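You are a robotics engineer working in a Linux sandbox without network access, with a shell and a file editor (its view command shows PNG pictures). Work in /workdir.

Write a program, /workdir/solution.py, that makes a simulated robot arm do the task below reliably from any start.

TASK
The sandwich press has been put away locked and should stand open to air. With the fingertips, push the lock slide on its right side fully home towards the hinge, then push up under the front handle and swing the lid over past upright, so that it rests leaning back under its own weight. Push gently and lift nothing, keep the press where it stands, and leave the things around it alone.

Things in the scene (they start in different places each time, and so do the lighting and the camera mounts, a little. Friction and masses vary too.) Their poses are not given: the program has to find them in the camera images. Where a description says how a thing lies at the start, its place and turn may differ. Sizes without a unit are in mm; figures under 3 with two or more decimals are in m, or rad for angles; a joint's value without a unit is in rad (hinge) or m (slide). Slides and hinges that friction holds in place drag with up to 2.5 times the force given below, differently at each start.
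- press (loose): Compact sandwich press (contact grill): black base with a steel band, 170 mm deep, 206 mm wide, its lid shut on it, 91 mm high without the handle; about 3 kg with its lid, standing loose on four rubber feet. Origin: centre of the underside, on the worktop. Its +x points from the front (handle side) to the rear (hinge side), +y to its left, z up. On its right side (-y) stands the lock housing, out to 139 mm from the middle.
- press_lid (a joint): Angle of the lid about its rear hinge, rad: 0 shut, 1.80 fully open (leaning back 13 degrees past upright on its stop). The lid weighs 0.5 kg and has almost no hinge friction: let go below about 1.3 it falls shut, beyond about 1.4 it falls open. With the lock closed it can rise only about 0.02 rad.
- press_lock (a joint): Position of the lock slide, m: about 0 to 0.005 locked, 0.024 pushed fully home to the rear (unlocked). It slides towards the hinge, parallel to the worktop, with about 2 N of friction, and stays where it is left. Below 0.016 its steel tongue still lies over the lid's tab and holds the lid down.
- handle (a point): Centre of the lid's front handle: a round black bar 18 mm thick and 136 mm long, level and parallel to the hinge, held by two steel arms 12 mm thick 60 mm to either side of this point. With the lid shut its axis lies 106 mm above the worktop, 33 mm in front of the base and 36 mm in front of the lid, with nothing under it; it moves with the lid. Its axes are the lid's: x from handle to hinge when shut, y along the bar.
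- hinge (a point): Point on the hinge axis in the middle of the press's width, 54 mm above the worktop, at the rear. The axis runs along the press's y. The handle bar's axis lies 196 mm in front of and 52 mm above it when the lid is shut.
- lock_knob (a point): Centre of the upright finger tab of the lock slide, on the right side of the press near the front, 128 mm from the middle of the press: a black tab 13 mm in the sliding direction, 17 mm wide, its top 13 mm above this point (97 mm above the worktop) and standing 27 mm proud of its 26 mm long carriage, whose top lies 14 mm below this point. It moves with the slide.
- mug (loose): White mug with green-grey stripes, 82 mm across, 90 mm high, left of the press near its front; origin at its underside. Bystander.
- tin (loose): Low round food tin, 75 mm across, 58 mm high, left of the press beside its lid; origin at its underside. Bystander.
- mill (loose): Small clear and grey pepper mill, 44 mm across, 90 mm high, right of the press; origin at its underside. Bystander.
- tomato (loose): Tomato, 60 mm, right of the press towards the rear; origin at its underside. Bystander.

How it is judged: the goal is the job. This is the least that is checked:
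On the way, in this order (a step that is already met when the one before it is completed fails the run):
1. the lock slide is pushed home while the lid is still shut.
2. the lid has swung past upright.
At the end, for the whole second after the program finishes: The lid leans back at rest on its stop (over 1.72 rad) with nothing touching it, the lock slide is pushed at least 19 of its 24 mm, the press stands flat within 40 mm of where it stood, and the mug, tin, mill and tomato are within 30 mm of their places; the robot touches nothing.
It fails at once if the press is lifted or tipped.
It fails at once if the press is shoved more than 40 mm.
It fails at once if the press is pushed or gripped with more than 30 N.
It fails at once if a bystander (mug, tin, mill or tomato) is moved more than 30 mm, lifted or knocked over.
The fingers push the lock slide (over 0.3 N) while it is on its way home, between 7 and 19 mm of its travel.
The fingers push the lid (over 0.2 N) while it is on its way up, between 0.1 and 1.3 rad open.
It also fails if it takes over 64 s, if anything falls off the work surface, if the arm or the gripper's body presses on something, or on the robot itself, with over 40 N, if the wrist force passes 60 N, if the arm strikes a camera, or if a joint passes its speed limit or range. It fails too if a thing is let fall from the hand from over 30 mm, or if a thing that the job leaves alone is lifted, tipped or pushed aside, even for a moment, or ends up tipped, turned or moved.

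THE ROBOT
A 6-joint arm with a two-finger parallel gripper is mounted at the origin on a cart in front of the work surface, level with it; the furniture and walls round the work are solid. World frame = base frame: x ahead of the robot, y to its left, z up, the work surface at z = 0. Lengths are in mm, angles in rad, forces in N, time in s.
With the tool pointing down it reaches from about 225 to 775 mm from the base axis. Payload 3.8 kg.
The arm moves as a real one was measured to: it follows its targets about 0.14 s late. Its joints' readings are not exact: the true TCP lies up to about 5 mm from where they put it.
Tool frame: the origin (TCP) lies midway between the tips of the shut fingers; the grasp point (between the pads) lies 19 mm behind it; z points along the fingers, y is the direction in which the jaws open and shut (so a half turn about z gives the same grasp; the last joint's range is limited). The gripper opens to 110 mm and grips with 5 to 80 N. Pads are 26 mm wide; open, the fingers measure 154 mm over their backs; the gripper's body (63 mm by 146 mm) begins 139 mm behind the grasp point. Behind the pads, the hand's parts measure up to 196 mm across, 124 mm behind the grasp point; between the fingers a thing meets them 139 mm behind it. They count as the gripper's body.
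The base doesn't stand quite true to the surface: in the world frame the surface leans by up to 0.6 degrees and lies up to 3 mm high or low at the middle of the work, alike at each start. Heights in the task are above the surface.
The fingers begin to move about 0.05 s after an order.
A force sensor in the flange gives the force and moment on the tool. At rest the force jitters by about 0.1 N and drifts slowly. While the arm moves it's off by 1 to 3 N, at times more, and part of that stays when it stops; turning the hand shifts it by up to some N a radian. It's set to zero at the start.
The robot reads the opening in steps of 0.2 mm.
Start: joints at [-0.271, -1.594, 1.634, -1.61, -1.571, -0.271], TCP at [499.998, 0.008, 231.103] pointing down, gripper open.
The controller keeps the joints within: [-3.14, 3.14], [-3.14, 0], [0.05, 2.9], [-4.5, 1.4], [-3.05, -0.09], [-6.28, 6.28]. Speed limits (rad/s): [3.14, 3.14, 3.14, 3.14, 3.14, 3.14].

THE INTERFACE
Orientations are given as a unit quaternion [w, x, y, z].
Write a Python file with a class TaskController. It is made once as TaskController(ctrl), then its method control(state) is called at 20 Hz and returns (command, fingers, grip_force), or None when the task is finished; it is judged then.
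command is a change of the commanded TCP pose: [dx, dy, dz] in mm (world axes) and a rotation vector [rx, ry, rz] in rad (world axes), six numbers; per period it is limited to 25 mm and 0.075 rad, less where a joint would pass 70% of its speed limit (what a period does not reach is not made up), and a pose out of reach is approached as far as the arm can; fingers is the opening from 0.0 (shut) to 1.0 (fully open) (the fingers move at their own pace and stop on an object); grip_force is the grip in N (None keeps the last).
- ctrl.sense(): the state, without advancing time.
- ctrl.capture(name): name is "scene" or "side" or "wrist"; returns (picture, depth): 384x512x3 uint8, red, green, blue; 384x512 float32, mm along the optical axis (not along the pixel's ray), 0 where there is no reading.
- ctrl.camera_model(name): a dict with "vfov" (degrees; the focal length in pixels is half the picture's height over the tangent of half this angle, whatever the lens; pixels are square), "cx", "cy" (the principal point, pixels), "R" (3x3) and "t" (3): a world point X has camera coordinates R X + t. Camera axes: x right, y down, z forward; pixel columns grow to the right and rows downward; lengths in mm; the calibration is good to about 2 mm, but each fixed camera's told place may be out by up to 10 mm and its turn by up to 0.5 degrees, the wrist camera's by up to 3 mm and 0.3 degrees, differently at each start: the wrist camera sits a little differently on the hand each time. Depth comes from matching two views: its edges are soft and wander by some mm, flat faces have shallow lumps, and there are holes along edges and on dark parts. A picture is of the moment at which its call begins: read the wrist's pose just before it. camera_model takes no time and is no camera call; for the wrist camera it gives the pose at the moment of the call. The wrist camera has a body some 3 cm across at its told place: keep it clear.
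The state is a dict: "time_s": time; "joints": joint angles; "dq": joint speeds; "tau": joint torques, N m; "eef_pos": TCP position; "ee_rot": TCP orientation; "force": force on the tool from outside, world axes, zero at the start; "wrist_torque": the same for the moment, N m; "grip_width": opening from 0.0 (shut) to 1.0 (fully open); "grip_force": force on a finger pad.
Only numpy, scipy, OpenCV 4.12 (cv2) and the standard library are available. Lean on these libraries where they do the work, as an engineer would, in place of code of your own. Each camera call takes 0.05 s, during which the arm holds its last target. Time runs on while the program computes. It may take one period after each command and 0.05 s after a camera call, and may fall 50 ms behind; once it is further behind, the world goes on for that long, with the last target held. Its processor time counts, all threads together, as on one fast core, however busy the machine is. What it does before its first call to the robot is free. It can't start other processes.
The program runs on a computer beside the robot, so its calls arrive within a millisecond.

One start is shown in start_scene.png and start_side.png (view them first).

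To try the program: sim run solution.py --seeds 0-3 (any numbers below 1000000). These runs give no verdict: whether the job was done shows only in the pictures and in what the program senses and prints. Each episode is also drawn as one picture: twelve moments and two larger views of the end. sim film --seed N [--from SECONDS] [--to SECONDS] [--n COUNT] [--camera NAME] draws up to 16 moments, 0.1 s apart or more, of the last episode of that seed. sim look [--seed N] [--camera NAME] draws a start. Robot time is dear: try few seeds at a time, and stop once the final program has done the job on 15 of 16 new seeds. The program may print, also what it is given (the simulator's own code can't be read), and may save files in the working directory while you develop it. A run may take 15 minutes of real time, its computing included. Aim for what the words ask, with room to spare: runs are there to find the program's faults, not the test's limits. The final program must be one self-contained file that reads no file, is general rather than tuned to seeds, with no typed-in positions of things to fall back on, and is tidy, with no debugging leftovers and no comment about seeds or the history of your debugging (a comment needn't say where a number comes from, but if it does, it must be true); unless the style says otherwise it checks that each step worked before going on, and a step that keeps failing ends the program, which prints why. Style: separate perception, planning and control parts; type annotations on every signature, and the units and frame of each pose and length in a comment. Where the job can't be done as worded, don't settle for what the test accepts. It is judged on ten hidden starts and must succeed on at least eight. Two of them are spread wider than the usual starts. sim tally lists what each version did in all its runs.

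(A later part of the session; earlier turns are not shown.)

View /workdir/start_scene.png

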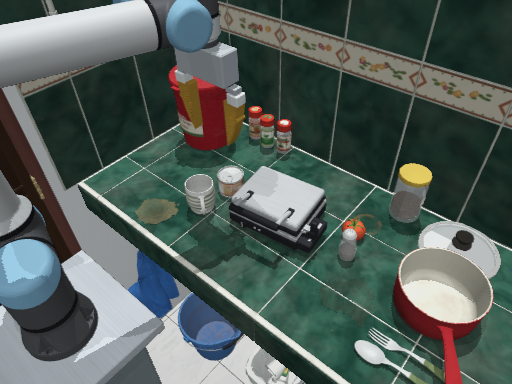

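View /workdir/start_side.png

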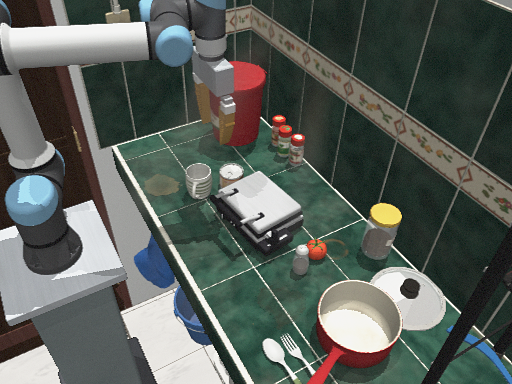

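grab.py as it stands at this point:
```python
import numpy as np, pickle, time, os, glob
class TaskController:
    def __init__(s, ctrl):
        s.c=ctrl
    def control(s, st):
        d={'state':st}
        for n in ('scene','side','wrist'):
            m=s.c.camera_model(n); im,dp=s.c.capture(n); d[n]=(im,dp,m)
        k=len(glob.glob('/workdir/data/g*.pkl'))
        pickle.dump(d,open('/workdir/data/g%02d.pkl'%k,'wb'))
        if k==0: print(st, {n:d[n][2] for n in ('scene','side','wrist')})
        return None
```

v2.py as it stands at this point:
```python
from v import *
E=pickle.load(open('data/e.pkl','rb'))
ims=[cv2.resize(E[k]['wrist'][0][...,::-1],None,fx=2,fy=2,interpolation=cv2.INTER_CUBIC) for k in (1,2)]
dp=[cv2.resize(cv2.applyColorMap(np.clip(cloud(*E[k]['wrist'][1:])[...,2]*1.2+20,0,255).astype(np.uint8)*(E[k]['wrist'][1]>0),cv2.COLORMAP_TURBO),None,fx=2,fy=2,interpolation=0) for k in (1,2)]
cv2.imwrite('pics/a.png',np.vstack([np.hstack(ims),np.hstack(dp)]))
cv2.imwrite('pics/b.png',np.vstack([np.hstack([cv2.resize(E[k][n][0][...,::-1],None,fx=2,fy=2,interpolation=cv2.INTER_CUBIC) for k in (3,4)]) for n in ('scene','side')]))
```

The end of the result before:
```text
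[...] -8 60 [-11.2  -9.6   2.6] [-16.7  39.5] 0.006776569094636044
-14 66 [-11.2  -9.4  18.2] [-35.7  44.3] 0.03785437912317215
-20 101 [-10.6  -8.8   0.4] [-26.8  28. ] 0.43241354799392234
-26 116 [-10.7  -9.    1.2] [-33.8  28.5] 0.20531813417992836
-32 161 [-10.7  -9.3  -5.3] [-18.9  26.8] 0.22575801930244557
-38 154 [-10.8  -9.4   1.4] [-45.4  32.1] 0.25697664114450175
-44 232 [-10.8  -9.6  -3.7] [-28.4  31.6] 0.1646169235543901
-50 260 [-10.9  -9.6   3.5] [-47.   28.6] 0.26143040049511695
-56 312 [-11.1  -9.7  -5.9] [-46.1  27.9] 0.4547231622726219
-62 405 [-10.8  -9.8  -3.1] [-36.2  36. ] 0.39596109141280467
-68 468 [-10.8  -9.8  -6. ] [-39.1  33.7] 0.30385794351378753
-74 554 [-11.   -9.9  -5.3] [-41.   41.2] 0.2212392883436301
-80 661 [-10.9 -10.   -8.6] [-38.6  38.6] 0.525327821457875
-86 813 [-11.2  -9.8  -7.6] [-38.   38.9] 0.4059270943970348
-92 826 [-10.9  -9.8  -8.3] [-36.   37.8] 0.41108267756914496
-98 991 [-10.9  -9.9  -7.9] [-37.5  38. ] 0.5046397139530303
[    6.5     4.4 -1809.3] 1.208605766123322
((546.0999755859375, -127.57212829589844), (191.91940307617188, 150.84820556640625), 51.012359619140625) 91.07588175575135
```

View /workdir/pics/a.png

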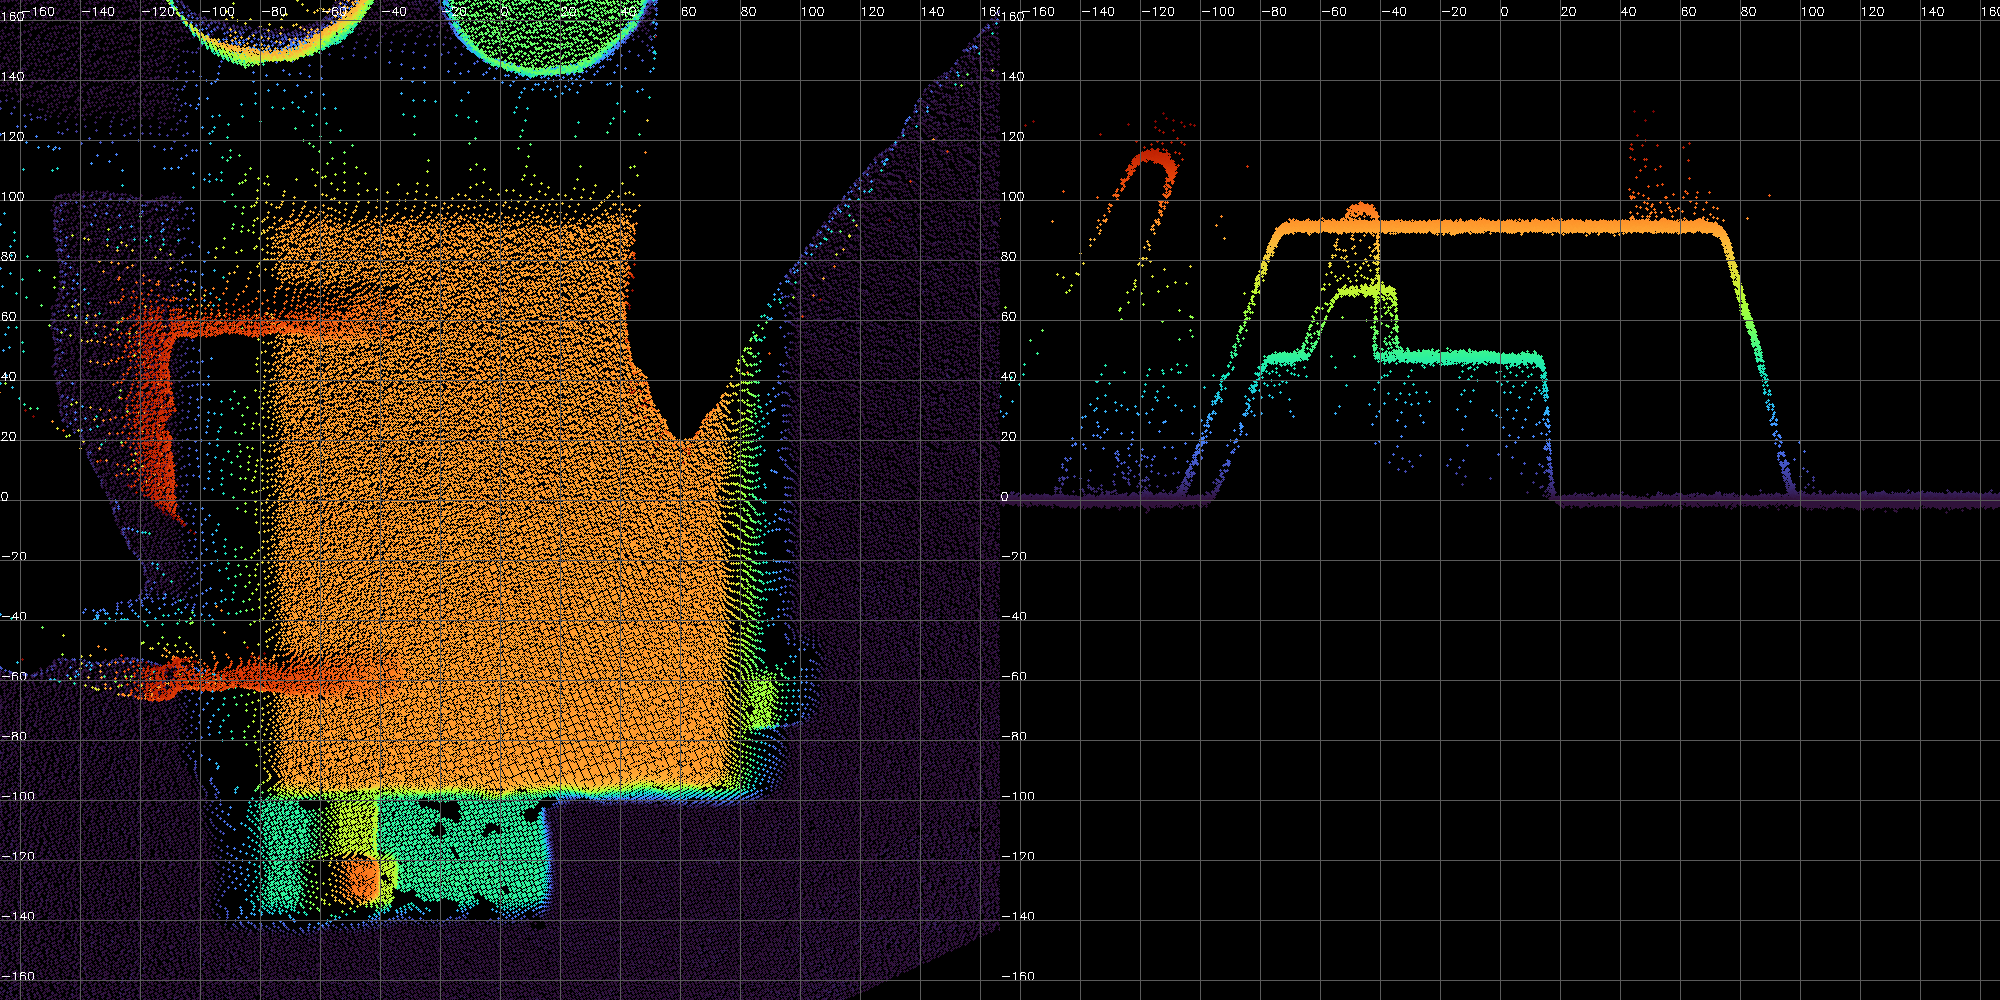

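```bash
cd /workdir; cat > solution.py <<'E'
"""Unlock a sandwich press and swing its lid open with the fingertips.

The shut fingertips push the lock slide to its end stop. The jaws then straddle
the handle bar without gripping it: the lower fingertip pushes the lid up, and
past the balance point the upper one eases it on to its stop.

Units: mm, rad, N, s. Frames:
  world  the robot's base: x ahead, y left, z up.
  press  centre of the press's underside: x from handle to hinge, y left, z up.
  tool   the TCP: z along the fingers, y along the jaws' travel, camera on -x.
"""
from __future__ import annotations

from dataclasses import dataclass
from typing import Any, Callable, Generator, Optional, TypeVar

import cv2
import numpy as np
from scipy.optimize import least_squares
from scipy.spatial.transform import Rotation

T = TypeVar("T")
Array = np.ndarray
Order = tuple[Array, float, float]  # TCP step (world, mm and rad), opening 0..1, grip N
Steps = Generator[Order, None, T]

# The press, lid shut (press frame, mm).
LID_HEIGHT = 91.0
LID_TOP_SIZE = np.array([151.0, 192.0])  # flat part of the lid, along x and y
LID_TOP_X = -2.0  # centre of that flat part
HINGE = np.array([78.0, 0.0, 54.0])
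BAR = np.array([-118.0, 0.0, 106.0])  # centre of the handle bar
BAR_RADIUS = 9.0
TAB_Y = -128.0  # middle of the lock's finger tab
TAB_TOP = 97.0
TAB_LENGTH = 13.0
TAB_HOME_X = -25.0  # middle of the tab with the slide on its rear stop
LOCK_TRAVEL = 24.0
LID_STOP = 1.80  # rad

# The robot (mm).
MAX_OPENING = 110.0
PAD_HALF_WIDTH = 13.0
SHOULDER_HEIGHT, UPPER_ARM, FOREARM = 162.5, 425.0, 392.2
WRIST_SIDE_OFFSET, WRIST_LINK, WRIST_TO_TCP = 133.3, 99.7, 340.6
PERIOD = 0.05  # s


class StepFailed(Exception):
    """A step cannot be completed; the message says why."""


@dataclass(frozen=True)
class Pose:
    """A frame within a parent frame: origin in mm, and rotation."""

    pos: Array
    rot: Rotation

    def __mul__(self, child: Pose) -> Pose:
        return Pose(self.pos + self.rot.apply(child.pos), self.rot * child.rot)

    def to_local(self, points: Array) -> Array:
        """Parent-frame points (mm) in this frame (mm)."""
        return (points - self.pos) @ self.rot.as_matrix()

    def shifted(self, offset: Array) -> Pose:
        """This pose moved by offset (parent frame, mm)."""
        return Pose(self.pos + offset, self.rot)

    def blend(self, other: Pose, share: float) -> Pose:
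        """The pose a share (0..1) of the straight way to the other."""
        turn = (other.rot * self.rot.inv()).as_rotvec()
        return Pose(self.pos + share * (other.pos - self.pos),
                    Rotation.from_rotvec(share * turn) * self.rot)


Path = Callable[[float], Pose]  # share of the way (0..1) -> TCP pose (world, mm)


def bar_centre(lid_angle: float) -> Array:
    """Centre of the handle bar (press frame, mm) at a lid angle (rad)."""
    return HINGE + Rotation.from_rotvec([0.0, lid_angle, 0.0]).apply(BAR - HINGE)


# ---------------------------------------------------------------- perception

CELL = 2.0  # mm per cell of the top view
MAP_CORNER = np.array([200.0, -600.0])  # world x, y of the top view's first cell, mm
MAP_SHAPE = (600, 350)  # cells along world y and x


def point_cloud(depth: Array, camera: dict[str, Any]) -> Array:
    """The valid pixels of a depth picture (mm) as N x 3 points (world, mm)."""
    focal = depth.shape[0] / 2 / np.tan(np.radians(camera["vfov"]) / 2)
    rows, cols = np.nonzero(depth > 0)
    z = depth[rows, cols]
    local = np.column_stack([(cols - camera["cx"]) * z / focal,
                             (rows - camera["cy"]) * z / focal, z])
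    return (local - np.asarray(camera["t"])) @ np.asarray(camera["R"])


def fit_worktop(cloud: Array) -> Optional[Pose]:
    """The worktop as the xy plane of a frame close to the world frame (world, mm)."""
    points = cloud[::7]
    points = points[points[:, 0] > MAP_CORNER[0]]
    design = np.column_stack([points[:, :2], np.ones(len(points))])
    plane = np.zeros(3)
    for band in (25.0, 10.0, 5.0, 3.0):  # mm
        near = np.abs(points[:, 2] - design @ plane) < band
        if near.sum() < 300:
            return None
        plane = np.linalg.lstsq(design[near], points[near, 2], rcond=None)[0]
    return Pose(np.array([0.0, 0.0, plane[2]]),
                Rotation.from_rotvec([plane[1], -plane[0], 0.0]))


def lid_outline(points: Array, size_tolerance: float) -> Optional[Array]:
    """Outline (N x 2) of the lid-sized patch at lid height; all in the worktop frame, mm."""
    level = points[(points[:, 2] > LID_HEIGHT - 6) & (points[:, 2] < LID_HEIGHT + 18)]
    cells = np.round((level[:, :2] - MAP_CORNER) / CELL).astype(int)
    cells = cells[np.all((cells >= 0) & (cells < MAP_SHAPE[::-1]), axis=1)]
    mask = np.zeros(MAP_SHAPE, np.uint8)
    mask[cells[:, 1], cells[:, 0]] = 1
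    mask = cv2.morphologyEx(mask, cv2.MORPH_CLOSE, np.ones((4, 4), np.uint8), anchor=(1, 1)) if False else cv2.morphologyEx(mask, cv2.MORPH_CLOSE, np.ones((5, 5), np.uint8))
    mask = cv2.morphologyEx(mask, cv2.MORPH_OPEN,
                            cv2.getStructuringElement(cv2.MORPH_ELLIPSE, (17, 17)))
    for contour in cv2.findContours(mask, cv2.RETR_EXTERNAL, cv2.CHAIN_APPROX_NONE)[0]:
        size = np.sort(cv2.minAreaRect(contour)[1]) * CELL
        if np.all(np.abs(size - LID_TOP_SIZE) < size_tolerance):
            return contour[:, 0] * CELL + MAP_CORNER
    return None


def fit_rectangle(outline: Array) -> tuple[Array, float]:
    """Centre (mm) and heading of the short axis (rad) of an outline, in its own frame."""
    centre, size, degrees = cv2.minAreaRect(outline.astype(np.float32))
    heading = np.radians(degrees + (90.0 if size[0] > size[1] else 0.0))

    def edge_distances(p: Array) -> Array:
        cos, sin = np.cos(p[2]), np.sin(p[2])
        local = (outline - p[:2]) @ np.array([[cos, -sin], [sin, cos]])
        return np.max(np.abs(local) - p[3:], axis=1)

    fit = least_squares(edge_distances, [*centre, heading, *LID_TOP_SIZE / 2],
                        loss="cauchy", f_scale=1.5).x
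    return fit[:2], float(fit[2])


def locate_press(cloud: Array, size_tolerance: float) -> Optional[Pose]:
    """Pose (world, mm) of the shut press in a cloud (world, mm), or None."""
    worktop = fit_worktop(cloud)
    if worktop is None:
        return None
    outline = lid_outline(worktop.to_local(cloud), size_tolerance)
    if outline is None:
        return None
    centre, heading = fit_rectangle(outline)
    to_origin = Pose(np.array([-LID_TOP_X, 0.0, 0.0]), Rotation.identity())
    options = [worktop * Pose(np.append(centre, 0.0), Rotation.from_euler("z", yaw)) * to_origin
               for yaw in (heading, heading + np.pi)]
    on_handle = [np.all(np.abs(pose.to_local(cloud) - BAR) < [18, 68, 14], axis=1).sum()
                 for pose in options]
    if max(on_handle) < 10:
        return None
    return options[int(np.argmax(on_handle))]


def locate_tab(points: Array) -> Optional[Array]:
    """Middle of the top of the lock tab among points; both in the press frame, mm."""
    middle = [TAB_HOME_X - LOCK_TRAVEL / 2, TAB_Y, TAB_TOP]
    top = points[np.all(np.abs(points - middle) < [30, 14, 5], axis=1)]
    if len(top) < 25:
        return None
    return np.percentile(top, [8, 92], axis=0).mean(axis=0)


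def measure_lid_angle(points: Array, expected: float) -> Optional[float]:
    """Lid angle (rad) from points (press frame, mm), if the bar is near the expected one."""
    offsets = points - bar_centre(expected)
    near = points[(np.abs(offsets[:, 1]) < 50) & (np.hypot(offsets[:, 0], offsets[:, 2]) < 25)]
    if len(near) < 40:
        return None

    def surface_distances(angle: Array) -> Array:
        return np.linalg.norm((near - bar_centre(angle[0]))[:, ::2], axis=1) - BAR_RADIUS

    fit = least_squares(surface_distances, [expected], loss="cauchy", f_scale=2.0)
    return float(fit.x[0]) if np.median(np.abs(fit.fun)) < 5.0 else None


# ------------------------------------------------------------------ planning

POINTING_DOWN = Rotation.from_euler("y", np.pi)  # tool in the press frame, camera to the rear
VIEW_POINTS = np.array([[-65.0, -25.0, 260.0],  # TCP for looking (press frame, mm)
                        [-75.0, -50.0, 285.0],
                        [-55.0, 0.0, 300.0]])
PUSH_HEIGHT = 80.0  # fingertips above the worktop while pushing the tab, mm
HOVER_HEIGHT = 135.0  # fingertips above the worktop, clear of the whole press, mm
RUN_UP = 10.0  # gap between fingers and tab on the way down, mm
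OVERLAP = 20.0  # how far the fingertips reach past the bar's axis, mm
STAND_OFF = 35.0  # how far they stay short of it before and after the swing, mm
WIDE_GAP, SWING_GAP = 46.0, 28.0  # jaw opening on the way in and out, and in the swing, mm
ENTRY_PITCH, FINAL_PITCH = np.radians([70.0, 66.0])  # fingers' slope below level


def view_pose(press: Pose, attempt: int) -> Pose:
    """TCP pose (world, mm) from which the wrist camera sees lid, handle and lock."""
    return press * Pose(VIEW_POINTS[attempt], POINTING_DOWN)


def lock_pose(press: Pose, face_x: float, y: float, height: float) -> Pose:
    """TCP pose (world, mm) with the fingers' rear side at face_x; inputs in the press frame, mm."""
    return press * Pose(np.array([face_x - PAD_HALF_WIDTH, y, height]), POINTING_DOWN)


@dataclass(frozen=True)
class Swing:
    """The hand's way round the hinge, with the bar between the jaws."""

    press: Pose  # world, mm
    pitch: float  # slope of the fingers below level as the lift begins, rad
    skew: float  # turn of the fingers towards the press's left within the pads' plane, rad

    def pose(self, lid_angle: float, pitch: float, overlap: float) -> Pose:
        """TCP pose (world, mm), the tips overlap mm past the bar; angles in rad."""
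        slope = np.array([np.cos(pitch), 0.0, -np.sin(pitch)])
        jaw = np.array([-np.sin(pitch), 0.0, -np.cos(pitch)])
        fingers = np.cos(self.skew) * slope + [0.0, np.sin(self.skew), 0.0]
        rot = Rotation.from_matrix(np.column_stack([np.cross(jaw, fingers), jaw, fingers]))
        return self.press * Pose(bar_centre(lid_angle) + overlap * slope, rot)

    def enter(self, share: float) -> Pose:
        """Steeply down until the jaws straddle the bar (world, mm)."""
        return self.pose(0.0, ENTRY_PITCH, -STAND_OFF + share * (STAND_OFF + OVERLAP))

    def tuck(self, share: float) -> Pose:
        """About the bar until the lower fingertip is under it (world, mm)."""
        return self.pose(0.0, ENTRY_PITCH + share * (self.pitch - ENTRY_PITCH), OVERLAP)

    def lift(self, share: float) -> Pose:
        """About the hinge from shut to the lid's stop (world, mm)."""
        return self.pose(share * LID_STOP, self.pitch + share * (FINAL_PITCH - self.pitch), OVERLAP)

    def leave(self, share: float) -> Pose:
        """Back along the pads, off the bar of the open lid (world, mm)."""
        return self.pose(LID_STOP, FINAL_PITCH, OVERLAP - share * (STAND_OFF + OVERLAP))


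def arm_has_room(tcp: Pose) -> bool:
    """Whether the arm reaches a TCP pose (world, mm) without folding close to itself."""
    fingers = tcp.rot.apply([0.0, 0.0, 1.0])
    wrist = tcp.pos - WRIST_TO_TCP * fingers
    radius = np.hypot(wrist[0], wrist[1])
    if radius < WRIST_SIDE_OFFSET + 90.0:
        return False
    base = np.arctan2(wrist[1], wrist[0]) - np.arcsin(WRIST_SIDE_OFFSET / radius)
    ahead = np.array([np.cos(base), np.sin(base), 0.0])
    left = np.array([-np.sin(base), np.cos(base), 0.0])
    link = np.cross(fingers, left)
    forearm_end = wrist - WRIST_LINK * link / np.linalg.norm(link)
    out, up = forearm_end @ ahead, forearm_end[2] - SHOULDER_HEIGHT
    cos_elbow = (out**2 + up**2 - UPPER_ARM**2 - FOREARM**2) / (2 * UPPER_ARM * FOREARM)
    elbow = np.arccos(np.clip(cos_elbow, -1.0, 1.0))
    shoulder = -np.arctan2(up, out) - np.arctan2(FOREARM * np.sin(elbow),
                                                 UPPER_ARM + FOREARM * cos_elbow)
    wrist_bend = -np.arccos(fingers @ left)
    return bool(0.3 < elbow < 2.70 and shoulder > -2.25 and -2.25 < wrist_bend < -0.7)


def plan_swing(press: Pose) -> Swing:
    """The flattest, then the least skewed, way under the handle of a press (world, mm)."""
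    for pitch in np.radians([45, 50, 55, 60, 65]):
        for skew in np.radians([0, -10, 10, -20, 20, -28, 28]):
            swing = Swing(press, pitch, skew)
            if all(arm_has_room(path(share))
                   for path in (swing.lift, swing.tuck, swing.enter, swing.leave)
                   for share in np.linspace(0.0, 1.0, 7)):
                return swing
    raise StepFailed("the arm has no room to get under the handle")


# ------------------------------------------------------------------- control

GRIP_FORCE = 20.0  # N; the jaws only ever shut on each other
TRAVEL_SPEED, TURN_SPEED = 150.0, 0.7  # mean speeds in free space, mm/s and rad/s
PUSH_SPEED, CREEP_SPEED = 10.0, 3.0  # on the lock tab, mm/s
BUMP_FORCE = 10.0  # change of force that stops a move, N
END_STOP_RISE = 3.0  # rise over the slide's friction that marks its end stop, N
HOME_TOLERANCE = 2.0  # mm
OPEN_ANGLE = 1.73  # least measured lid angle that counts as on the stop, rad
ATTEMPTS = 3
TIME_LIMIT = 62.0  # s


class Arm:
    """Smooth, force-guarded moves of the TCP, one order per control period."""

    def __init__(self, state: dict[str, Any]) -> None:
        self.state = state
        self.target = self.pose  # commanded TCP pose (world, mm)
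        self.opening = MAX_OPENING  # commanded jaw opening, mm

    @property
    def pose(self) -> Pose:
        """Measured TCP pose (world, mm)."""
        return Pose(np.array(self.state["eef_pos"], float),
                    Rotation.from_quat(np.roll(self.state["ee_rot"], -1)))

    @property
    def force(self) -> Array:
        """Force on the tool (world, N)."""
        return np.array(self.state["force"], float)

    def step_to(self, target: Pose) -> Order:
        """The order that moves the commanded pose to a nearby target (world, mm)."""
        turn = (target.rot * self.target.rot.inv()).as_rotvec()
        command = np.concatenate([target.pos - self.target.pos, turn])
        self.target = target
        return command, self.opening / MAX_OPENING, GRIP_FORCE

    def hold(self, seconds: float) -> Steps[None]:
        for _ in range(round(seconds / PERIOD)):
            yield self.step_to(self.target)

    def settle(self) -> Steps[None]:
        """Wait for arm and fingers to arrive, and check that they did."""
        for _ in range(round(2.0 / PERIOD)):
            yield self.step_to(self.target)
            if (np.linalg.norm(self.pose.pos - self.target.pos) < 0.5
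                    and abs(self.state["grip_width"] * MAX_OPENING - self.opening) < 1.5):
                yield from self.hold(0.1)
                return
        raise StepFailed("the arm or the fingers did not reach their target")

    def follow(self, path: Path, seconds: float, guard: float = BUMP_FORCE) -> Steps[bool]:
        """Follow a path; if the force changes by guard N, go back along it and return False."""
        count = max(2, int(np.ceil(seconds / PERIOD)))
        shares = (1 - np.cos(np.linspace(0.0, np.pi, count + 1))) / 2
        rest = self.force
        for index in range(1, count + 1):
            yield self.step_to(path(shares[index]))
            if np.linalg.norm(self.force - rest) > guard:
                for share in shares[index - 1::-1]:
                    yield self.step_to(path(share))
                return False
        return True

    def move(self, goal: Pose, speed: float = TRAVEL_SPEED,
             guard: float = 2 * BUMP_FORCE) -> Steps[None]:
        """Go straight to a TCP pose (world, mm) at a mean speed (mm/s) and settle there."""
        start = self.target
        seconds = max(np.linalg.norm(goal.pos - start.pos) / speed,
                      (goal.rot * start.rot.inv()).magnitude() / TURN_SPEED, 0.5)
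        if not (yield from self.follow(lambda share: start.blend(goal, share), seconds, guard)):
            raise StepFailed("the hand met something on a way that should be free")
        yield from self.settle()

    def push_to_stop(self, direction: Array, distance: float) -> Steps[None]:
        """Push along a unit direction (world) to an end stop about distance mm ahead."""
        start, rest = self.target, self.force
        creep_from, give_up_at = distance - 6.0, distance + 6.0  # mm
        sent, friction = 0.0, 0.0  # mm, N
        recent: list[float] = []
        while sent < give_up_at:
            sent += PERIOD * (PUSH_SPEED if sent < creep_from else CREEP_SPEED)
            yield self.step_to(start.shifted(sent * direction))
            load = float((rest - self.force) @ direction)
            recent.append(load)
            if sent < creep_from:
                friction = max(friction, float(np.median(recent[-5:])))
            elif load > friction + END_STOP_RISE:
                return
            if load > BUMP_FORCE + END_STOP_RISE:
                return


class TaskController:
    """Runs the steps of the job in order and checks each with the wrist camera."""

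    def __init__(self, ctrl: Any) -> None:
        self.ctrl = ctrl
        self.arm = Arm(ctrl.sense())
        self.job = self.run()

    def control(self, state: dict[str, Any]) -> Optional[Order]:
        self.arm.state = state
        try:
            if state["time_s"] > TIME_LIMIT:
                raise StepFailed("out of time")
            return next(self.job, None)
        except StepFailed as failure:
            print(f"Stopped: {failure}.")
            return None

    def run(self) -> Steps[None]:
        press = self.find_press()
        for _ in range(ATTEMPTS):
            press = yield from self.unlock(press)
            if (yield from self.open_lid(press)):
                print("Done: the lock is home and the lid rests on its stop.")
                return
        raise StepFailed("the lid would not open")

    def scan(self, name: str) -> Array:
        """What a camera sees now, as points (world, mm)."""
        camera = self.ctrl.camera_model(name)
        return point_cloud(self.ctrl.capture(name)[1], camera)

    def find_press(self) -> Pose:
        """Rough pose of the press (world, mm), before the arm moves."""
        for name in ("scene", "side", "wrist") * ATTEMPTS:
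            press = locate_press(self.scan(name), size_tolerance=35.0)
            if press is not None:
                return press
        raise StepFailed("no camera shows a shut press")

    def inspect(self, press: Pose) -> Steps[tuple[Pose, Array]]:
        """From above: the press's pose (world, mm) and its lock tab (press frame, mm)."""
        self.arm.opening = MAX_OPENING
        for attempt in range(len(VIEW_POINTS)):
            yield from self.arm.move(view_pose(press, attempt))
            cloud = self.scan("wrist")
            seen = locate_press(cloud, size_tolerance=12.0)
            if seen is not None:
                press = seen
                tab = locate_tab(press.to_local(cloud))
                if tab is not None:
                    return press, tab
        raise StepFailed("the wrist camera cannot make out the shut lid and the lock tab")

    def unlock(self, press: Pose) -> Steps[Pose]:
        """Push the slide until it is seen to be home; returns the press's pose (world, mm)."""
        press, tab = yield from self.inspect(press)
        pushes = 0
        while tab[0] < TAB_HOME_X - HOME_TOLERANCE:
            if pushes == ATTEMPTS:
                raise StepFailed(f"the lock slide stays {TAB_HOME_X - tab[0]:.0f} mm from home")
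            yield from self.push_slide(press, tab)
            pushes += 1
            press, tab = yield from self.inspect(press)
        return press

    def push_slide(self, press: Pose, tab: Array) -> Steps[None]:
        """One push on the tab (press frame, mm) of the press (world, mm)."""
        arm = self.arm
        face_x = tab[0] - TAB_LENGTH / 2 - RUN_UP
        above = lock_pose(press, face_x, TAB_Y, HOVER_HEIGHT)
        ready = lock_pose(press, face_x, TAB_Y, PUSH_HEIGHT)
        rearward = press.rot.apply([1.0, 0.0, 0.0])
        arm.opening = 0.0
        yield from arm.move(above)
        if not (yield from arm.follow(lambda share: above.blend(ready, share), 1.5)):
            return
        yield from arm.settle()
        yield from arm.push_to_stop(rearward, RUN_UP + TAB_HOME_X - tab[0])
        yield from arm.move(arm.target.shifted(-6.0 * rearward))
        yield from arm.move(arm.target.shifted(above.pos - ready.pos))

    def open_lid(self, press: Pose) -> Steps[bool]:
        """Swing the lid of the press (world, mm) over; True if it is then seen on its stop."""
        arm = self.arm
        swing = plan_swing(press)
        arm.opening = WIDE_GAP
        yield from arm.move(swing.enter(0.0))
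        if not (yield from arm.follow(swing.enter, 1.5)):
            return False
        swung = False
        if (yield from arm.follow(swing.tuck, 1.5)):
            arm.opening = SWING_GAP
            yield from arm.settle()
            swung = yield from arm.follow(swing.lift, 9.0)
            yield from arm.hold(0.3)
            arm.opening = WIDE_GAP
            yield from arm.hold(0.4)
        if not swung:
            yield from arm.move(swing.enter(1.0))
            yield from arm.move(swing.enter(0.0))
            return False
        if not (yield from arm.follow(swing.leave, 1.2)):
            raise StepFailed("the fingers cannot get off the handle")
        arm.opening = MAX_OPENING
        yield from arm.settle()
        for _ in range(ATTEMPTS):
            angle = measure_lid_angle(press.to_local(self.scan("wrist")), LID_STOP)
            if angle is not None and angle > OPEN_ANGLE:
                return True
            yield from arm.hold(0.3)
        return False
E
python3 - <<'E'
s=open('/workdir/solution.py').read()
s=s.replace("cv2.morphologyEx(mask, cv2.MORPH_CLOSE, np.ones((4, 4), np.uint8), anchor=(1, 1)) if False else ","")
open('/workdir/solution.py','w').write(s)
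E
cat > t1.py <<'E'
import pickle,time,numpy as np
from solution import *
np.set_printoptions(precision=1,suppress=True)
D=[pickle.load(open('data/g%02d.pkl'%k,'rb')) for k in range(8)]+pickle.load(open('data/e.pkl','rb'))[:2]
for d in D:
    for n in ('scene','side','wrist'):
        t=time.time();c=point_cloud(*d[n][1:]);p=locate_press(c,35.)
        if p is None: print(n,None);continue
        t=time.time()-t; s=plan_swing(p)
        print(n,p.pos,p.rot.as_euler('xyz',degrees=True),'%.2f'%t,np.degrees([s.pitch,s.skew]),locate_tab(p.to_local(c)) if n=='wrist' else '')
    print()
for yaw in (-65,-50,-35,-20,-5,10,25):
    print(yaw,end=': ')
    for x in (490,520,560,620):
        for y in (-220,-130,-40):
            try: s=plan_swing(Pose(np.array([x,y,0.]),Rotation.from_euler('z',yaw,degrees=True)));print('%2.0f/%3.0f'%tuple(np.degrees([s.pitch,s.skew])),end=' ')
            except StepFailed: print('  --  ',end=' ')
        print('|',end='')
    print()
E
python3 t1.py
```

```text
scene [ 526.4 -190.7    5.9] [  0.3  -0.1 -21. ] 0.20 [45. 20.] 
side [ 525.5 -186.6   -6.7] [  0.1  -0.2 -23.4] 0.10 [ 45. -20.] 
wrist [ 534.5 -181.8   -1.9] [  0.5  -0.2 -21.2] 0.12 [ 45. -20.] None

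scene None
side [ 578.9 -128.4   -2.8] [-0.3 -0.4 -5.2] 0.08 [45. 10.] 
wrist [ 581.4 -108.4   -0.1] [ 0.2 -0.3 -2.1] 0.09 [45. 10.] [ -48.1 -125.5   95.5]

scene [ 535.  -131.6    0.2] [ -0.2  -0.8 -14.2] 0.08 [ 45. -28.] 
side [ 543.3 -138.5   -3.6] [ -0.4  -0.8 -13.6] 0.09 [45. 20.] 
wrist [ 541.  -122.8    1.5] [  0.3  -0.2 -13.5] 0.08 [45. 20.] [ -51.1 -125.6   95.2]

scene [ 539.1 -125.9   -2.5] [  0.5  -0.3 -38.7] 0.08 [45.  0.] 
side [ 551.8 -128.1    3.1] [  0.6  -0.7 -37. ] 0.09 [45.  0.] 
wrist [ 546.3 -128.6    0.6] [  0.2  -0.3 -38.1] 0.08 [45.  0.] [ -50.6 -126.7   95.3]

scene [ 569.6 -106.     9.2] [-0.1 -0.8 -6.1] 0.08 [45. 10.] 
side [ 576.  -105.6    6.9] [-0.1 -0.9 -9.2] 0.07 [ 45. -20.] 
wrist [ 572.1 -101.4   -0.2] [ 0.3 -0.3 -7.4] 0.08 [45. 20.] [ -47.3 -126.4   95.5]

scene [576.8 -97.5   1.7] [ -0.1  -0.5 -30.9] 0.09 [45.  0.] 
side [573.7 -98.4   8.6] [  0.3  -0.5 -32.7] 0.09 [45.  0.] 
wrist [583.8 -89.3  -0.9] [  0.3  -0.3 -30.5] 0.09 [45.  0.] [ -50.3 -125.4   95.3]

scene [ 515.7 -131.6    2. ] [ -0.1  -0.3 -26.1] 0.07 [ 45. -20.] 
side [ 518.7 -140.9   -1.7] [  0.2  -0.3 -25.3] 0.07 [ 45. -20.] 
wrist [ 530.1 -125.5   -2.6] [  0.3  -0.2 -25.1] 0.08 [ 45. -20.] [ -49.7 -125.9   95.3]

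scene [576.4 -59.6   2.1] [  0.   -0.4 -10.1] 0.08 [ 45. -20.] 
side [579.2 -49.7   0.8] [-0.1 -0.5 -7.1] 0.07 [ 45. -20.] 
wrist [588.3 -49.3  -0.2] [ 0.1 -0.2 -8.7] 0.08 [ 45. -10.] [ -51.5 -126.    95.7]

scene [ 537.5 -128.2   -2.3] [  0.6  -0.4 -38.7] 0.08 [45.  0.] 
side [ 553.9 -129.8    3. ] [  0.6  -0.7 -38.1] 0.09 [45.  0.] 
wrist [ 546.8 -130.5    1.2] [  0.3  -0.4 -38.4] 0.08 [45.  0.] [ -47.7 -125.3   95. ]

scene [ 540.7 -124.9   -2.3] [  0.6  -0.4 -39. ] 0.08 [45.  0.] 
side [ 555.4 -127.     3.1] [  0.7  -0.8 -37.3] 0.08 [45.  0.] 
wrist [ 548.  -127.8    1.1] [  0.4  -0.1 -38.2] 0.08 [45.  0.] [ -49.1 -125.9   95.7]

-65: 45/  0 45/ 10 45/ 20 |45/  0 45/ 10 45/ 20 |45/  0 45/ 10 45/ 20 |45/  0 45/ 10 45/ 20 |
-50: 45/  0 45/  0 45/ 10 |45/  0 45/  0 45/ 10 |45/  0 45/  0 45/ 10 |45/  0 45/  0 45/  0 |
-35: 45/-20 45/-10 50/  0 |45/-10 45/-10 45/  0 |45/  0 45/  0 45/  0 |45/  0 45/  0 45/  0 |
-20: 45/ 20 50/-28 50/-20 |45/ 20 50/-20 50/-10 |45/-10 45/-10 45/-10 |45/  0 45/  0 45/  0 |
-5: 45/  0 45/ 20 45/ 28 |45/  0 45/ 10 45/ 28 |45/  0 45/ 10 45/ 20 |45/  0 45/  0 45/  0 |
10: 45/  0 45/  0 45/ 20 |45/  0 45/  0 45/ 10 |45/  0 45/  0 45/ 10 |45/  0 45/  0 45/  0 |
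25: 45/  0 45/  0 45/  0 |45/  0 45/  0 45/  0 |45/  0 45/  0 45/  0 |45/  0 45/  0 45/  0 |
```

```bash
cd /workdir; cat > t2.py <<'E'
import pickle,time,numpy as np
from solution import *
D=[pickle.load(open('data/g%02d.pkl'%k,'rb')) for k in range(8)]
rows=[]
for n in ('scene','side'):
  r=[]
  for d in D:
    c=point_cloud(*d[n][1:]);points=fit_worktop(c).to_local(c)
    level = points[(points[:, 2] > LID_HEIGHT - 6) & (points[:, 2] < LID_HEIGHT + 18)]
    cells = np.round((level[:, :2] - MAP_CORNER) / CELL).astype(int)
    cells = cells[np.all((cells >= 0) & (cells < MAP_SHAPE[::-1]), axis=1)]
    mask = np.zeros(MAP_SHAPE, np.uint8)
    mask[cells[:, 1], cells[:, 0]] = 1
    m2=cv2.morphologyEx(mask, cv2.MORPH_CLOSE, np.ones((5, 5), np.uint8))
    m3=cv2.morphologyEx(m2, cv2.MORPH_OPEN,cv2.getStructuringElement(cv2.MORPH_ELLIPSE, (17, 17)))
    print(n,[np.sort(cv2.minAreaRect(c)[1]).round()*2 for c in cv2.findContours(m3,0,1)[0]])
    r.append(np.dstack([mask,m2,m3])[100:400,50:300]*255)
  rows.append(np.hstack(r))
cv2.imwrite('pics/a.png',np.vstack(rows))
E
python3 t2.py
```

View /workdir/pics/a.png

```text
scene [array([38., 58.]), array([42., 62.]), array([154., 198.])]
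scene [array([42., 56.]), array([36., 36.]), array([36., 58.]), array([188., 198.])]
scene [array([54., 60.]), array([36., 38.]), array([36., 56.]), array([162., 194.])]
scene [array([34., 38.]), array([154., 192.])]
scene [array([34., 54.]), array([40., 44.]), array([42., 50.]), array([166., 192.])]
scene [array([34., 36.]), array([42., 56.]), array([162., 194.])]
scene [array([38., 42.]), array([42., 62.]), array([162., 192.])]
scene [array([58., 58.]), array([40., 52.]), array([48., 58.]), array([158., 192.])]
side [array([32., 32.]), array([42., 66.]), array([150., 190.])]
side [array([ 58., 100.]), array([154., 192.])]
side [array([52., 58.]), array([32., 36.]), array([34., 38.]), array([156., 190.])]
side [array([ 62., 104.]), array([40., 46.]), array([152., 190.])]
side [array([36., 42.]), array([42., 44.]), array([34., 50.]), array([158., 194.])]
side [array([50., 58.]), array([32., 36.]), array([150., 200.])]
side [array([44., 50.]), array([40., 44.]), array([152., 182.])]
side [array([58., 62.]), array([48., 90.]), array([174., 194.])]
```

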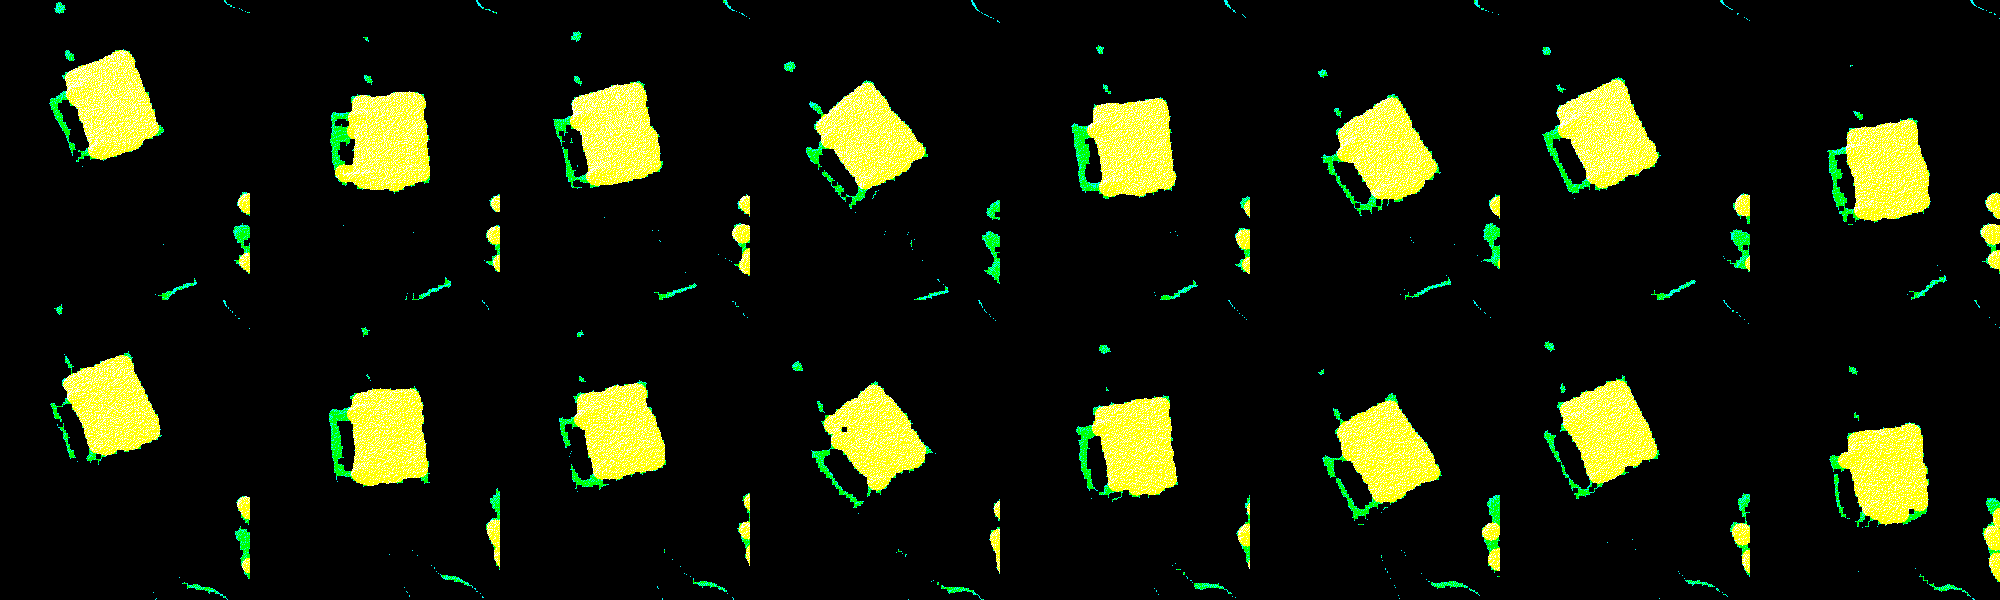

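```bash
cd /workdir; python3 - <<'E'
s=open('solution.py').read()
s=s.replace('''def lid_outline(points: Array, size_tolerance: float) -> Optional[Array]:
    """Outline (N x 2) of the lid-sized patch at lid height; all in the worktop frame, mm."""''','''def lid_outline(points: Array) -> Optional[Array]:
    """Outline (N x 2) of the largest broad patch at lid height; worktop frame, mm."""''')
a=s.index("                            cv2.getStructuringElement"); b=s.index("def fit_rectangle")
s=s[:a]+'''                            cv2.getStructuringElement(cv2.MORPH_ELLIPSE, (25, 25)))
    contours = cv2.findContours(mask, cv2.RETR_EXTERNAL, cv2.CHAIN_APPROX_NONE)[0]
    if not contours:
        return None
    return max(contours, key=cv2.contourArea)[:, 0] * CELL + MAP_CORNER


'''+s[b:]
s=s.replace('''-> tuple[Array, float]:
    """Centre (mm) and heading of the short axis (rad) of an outline, in its own frame."""''','''-> tuple[Array, float, Array]:
    """Centre (mm), heading of the short axis (rad) and size (mm), in the outline's frame."""''')
s=s.replace("return fit[:2], float(fit[2])","return fit[:2], float(fit[2]), 2 * fit[3:]")
s=s.replace("lid_outline(worktop.to_local(cloud), size_tolerance)","lid_outline(worktop.to_local(cloud))")
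s=s.replace("    centre, heading = fit_rectangle(outline)\n","    centre, heading, size = fit_rectangle(outline)\n    if np.any(np.abs(size - LID_TOP_SIZE) > size_tolerance):\n        return None\n")
s=s.replace("size_tolerance=35.0","size_tolerance=25.0")
open('solution.py','w').write(s)
E
sed -i 's/35\.)/25.)/' t1.py; python3 t1.py | head -40
cat > tail.py <<'E'

# ---- development logging
import pickle, os, time
np.set_printoptions(precision=1, suppress=True, linewidth=160)
_Base = TaskController
_fr, _lt, _ml, _ps = fit_rectangle, locate_tab, measure_lid_angle, plan_swing
def fit_rectangle(o):
    r=_fr(o); print('  rect',r[0],'%.1f'%np.degrees(r[1]),r[2]); return r
def barfit(P,c):
    o=P-c; n=o[(abs(o[:,1])<50)&(np.hypot(o[:,0],o[:,2])<18)][:,::2]
    if len(n)<10: return None
    return least_squares(lambda p:np.linalg.norm(n-p,axis=1)-9,[0,0],loss='cauchy',f_scale=1).x,len(n)
def locate_tab(P):
    r=_lt(P); a=P[(abs(P[:,0]+100)<8)&(abs(P[:,2]-106)<8)&(abs(abs(P[:,1])-60)<12)]
    print('  tab',r,'bar',barfit(P,BAR),'arms %.1f'%((np.median(a[a[:,1]>0,1])+np.median(a[a[:,1]<0,1]))/2),'lidz %.1f'%np.median(P[(abs(P[:,0])<30)&(abs(P[:,1])<50),2])); return r
def measure_lid_angle(P,e):
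    r=_ml(P,e); print('  lid',r,barfit(P,bar_centre(e))); return r
def plan_swing(p):
    r=_ps(p); print('  swing',np.degrees([r.pitch,r.skew])); return r
class TaskController(_Base):
    def __init__(s,c):
        super().__init__(c); s.log=[]; s.shots=[]
    def scan(s,name):
        cam=s.ctrl.camera_model(name); im,dp=s.ctrl.capture(name); s.shots.append((im,dp,cam,name)); print('t=%.1f scan'%s.arm.state['time_s'],name)
        return point_cloud(dp,cam)
    def open_lid(s,press):
        s.press=press; return (yield from super().open_lid(press))
    def control(s,st):
        r=super().control(st)
        g=s.job; names=[]
        while g is not None and getattr(g,'gi_frame',None) is not None:
            n=g.gi_code.co_name
            if n=='follow': n+=':'+g.gi_frame.f_locals['path'].__name__
            names.append(n); g=g.gi_yieldfrom
        s.log.append((st,s.arm.target.pos,'/'.join(names)))
        if r is None:
            p=getattr(s,'press',None); tag='%d'%(time.time()*1000%1e9)
            pickle.dump((s.log,s.shots,None if p is None else (p.pos,p.rot.as_matrix())),open('/workdir/data/run_%s.pkl'%tag,'wb')); print('log',tag)
        return r
E
cat solution.py tail.py > dev.py; sim run dev.py --seeds 0-1
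```

```text
scene [ 526.4 -190.6    5.9] [  0.3  -0.1 -20.9] 0.18 [45. 20.] 
side [ 525.7 -186.8   -6.7] [  0.1  -0.2 -23.4] 0.12 [ 45. -20.] 
wrist [ 535.2 -179.5   -1.9] [  0.5  -0.2 -21.2] 0.17 [ 45. -20.] None

scene [ 579.5 -118.5    0.5] [ 0.1 -0.6 -5.2] 0.11 [45. 10.] 
side [ 578.6 -128.6   -2.8] [-0.3 -0.4 -5.3] 0.10 [45. 10.] 
wrist [ 581.4 -108.5   -0.1] [ 0.2 -0.3 -2.2] 0.11 [45. 10.] [ -47.9 -125.5   95.5]

scene [ 535.1 -131.7    0.2] [ -0.2  -0.8 -14.1] 0.10 [ 45. -28.] 
side [ 543.2 -138.6   -3.6] [ -0.4  -0.8 -14.2] 0.10 [ 45. -28.] 
wrist [ 540.9 -122.8    1.5] [  0.3  -0.2 -13.5] 0.10 [45. 20.] [ -50.9 -125.6   95.2]

scene [ 538.7 -126.2   -2.5] [  0.5  -0.3 -39.1] 0.09 [45.  0.] 
side [ 552.8 -129.3    3.1] [  0.6  -0.7 -34.2] 0.09 [45.  0.] 
wrist [ 546.4 -128.5    0.6] [  0.2  -0.3 -38.1] 0.10 [45.  0.] [ -50.8 -126.7   95.3]

scene [ 570.1 -106.5    9.2] [-0.1 -0.8 -5.9] 0.09 [45. 10.] 
side [ 576.  -105.5    6.9] [-0.1 -0.9 -9.2] 0.09 [ 45. -20.] 
wrist [ 572.1 -101.4   -0.2] [ 0.3 -0.3 -7.4] 0.09 [45. 20.] [ -47.5 -126.4   95.5]

scene [576.5 -97.6   1.7] [ -0.1  -0.5 -31. ] 0.09 [45.  0.] 
side [573.6 -98.9   8.6] [  0.3  -0.5 -32.5] 0.10 [45.  0.] 
wrist [583.9 -89.2  -0.9] [  0.3  -0.3 -30.4] 0.10 [45.  0.] [ -50.6 -125.5   95.3]

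scene [ 515.7 -131.7    2. ] [ -0.1  -0.3 -26. ] 0.09 [ 45. -20.] 
side [ 518.3 -142.1   -1.7] [  0.2  -0.3 -25.3] 0.10 [ 45. -20.] 
wrist [ 530.1 -125.4   -2.6] [  0.3  -0.2 -25. ] 0.09 [ 45. -20.] [ -49.8 -126.    95.3]

scene [576.3 -59.5   2.1] [ 0.  -0.4 -9.9] 0.10 [ 45. -20.] 
side [579.  -50.5   0.8] [-0.1 -0.5 -7.2] 0.10 [ 45. -20.] 
wrist [587.6 -49.1  -0.2] [ 0.1 -0.2 -8.3] 0.09 [ 45. -10.] [ -51.6 -125.8   95.7]

scene [ 537.5 -128.1   -2.3] [  0.6  -0.4 -38.7] 0.09 [45.  0.] 
side [ 553.7 -131.2    3. ] [  0.6  -0.7 -39. ] 0.11 [45.  0.] 
wrist [ 546.7 -130.4    1.2] [  0.3  -0.4 -38.5] 0.08 [45.  0.] [ -47.5 -125.4   95. ]

scene [ 540.6 -124.9   -2.3] [  0.6  -0.4 -38.7] 0.09 [45.  0.] 
side [ 555.4 -127.5    3.1] [  0.7  -0.8 -37.1] 0.10 [45.  0.] 
wrist [ 547.8 -127.8    1.1] [  0.4  -0.1 -37.8] 0.10 [45.  0.] [ -49.8 -125.4   95.7]

seed 0: ran (31.4 s)
  peaks (forces smoothed over 0.04 s; joint_speed as a share of its limit): {'wrist_N': 10.19, 'joint_speed': 0.15}
  printed:
    t=0.0 scan scene
      rect [ 524.5 -189.9] 159.1 [141.3 190. ]
    t=1.7 scan wrist
      rect [ 533.2 -181.2] 159.1 [151.8 189. ]
      tab [ -52.6 -126.3   95.7] bar (array([-1.2,  0.3]), 1345) arms 0.7 lidz 91.6
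    t=12.8 scan wrist
      rect [ 533.2 -181.2] 158.8 [151.4 188.9]
      tab [ -28.1 -126.6   95.6] bar (array([-0.7,  0.2]), 1379) arms 0.2 lidz 91.6
    t=21.5 scan wrist
      rect [ 533.1 -181.1] 159.2 [151.5 189.6]
      tab [ -28.4 -128.5   95.7] bar (array([-0.7,  0.2]), 1404) arms 0.1 lidz 91.7
    t=30.1 scan wrist
      rect [ 533.3 -181. ] 159.1 [151.4 190. ]
      tab [ -29.5 -127.8   95.9] bar (array([-1. ,  0.2]), 1372) arms -0.2 lidz 91.7
    Stopped: the lock slide stays 4 mm from home.
    log 216711571
seed 1: ran (47.7 s)
  peaks (forces smoothed over 0.04 s; joint_speed as a share of its limit): {'wrist_N': 10.37, 'joint_speed': 0.4}
  printed:
    t=0.0 scan scene
      rect [ 577.5 -118.3] 174.9 [149.5 186.1]
    t=1.4 scan wrist
      rect [ 579.8 -109. ] 178.2 [150.8 189.3]
      tab [ -49.4 -125.5   95.9] bar (array([-0.5, -0.2]), 1292) arms 0.2 lidz 91.4
    t=12.1 scan wrist
      rect [ 579.5 -108.5] 178.0 [150.2 190.7]
      tab [ -27.2 -127.5   95.3] bar (array([-0.8,  0. ]), 1225) arms -0.8 lidz 91.4
    t=20.6 scan wrist
      rect [ 579.3 -108.3] 178.1 [150.7 190.1]
      tab [ -27.4 -127.1   95.7] bar (array([-0.7,  0. ]), 1415) arms -0.6 lidz 91.5
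    t=29.1 scan wrist
      rect [ 579.2 -108.4] 177.9 [151.1 190.2]
      tab [ -26.7 -126.7   95.4] bar (array([-0.5,  0. ]), 1228) arms -0.9 lidz 91.5
      swing [45. 10.]
    t=46.4 scan wrist
      lid 1.8017427141716227 (array([-0.6, -0.9]), 3291)
    Done: the lock is home and the lid rests on its stop.
    log 216743267
seed 0 drawn, picture: /workdir/pics/film_11_0.png
seed 1 drawn, picture: /workdir/pics/film_11_1.png
2 run
```

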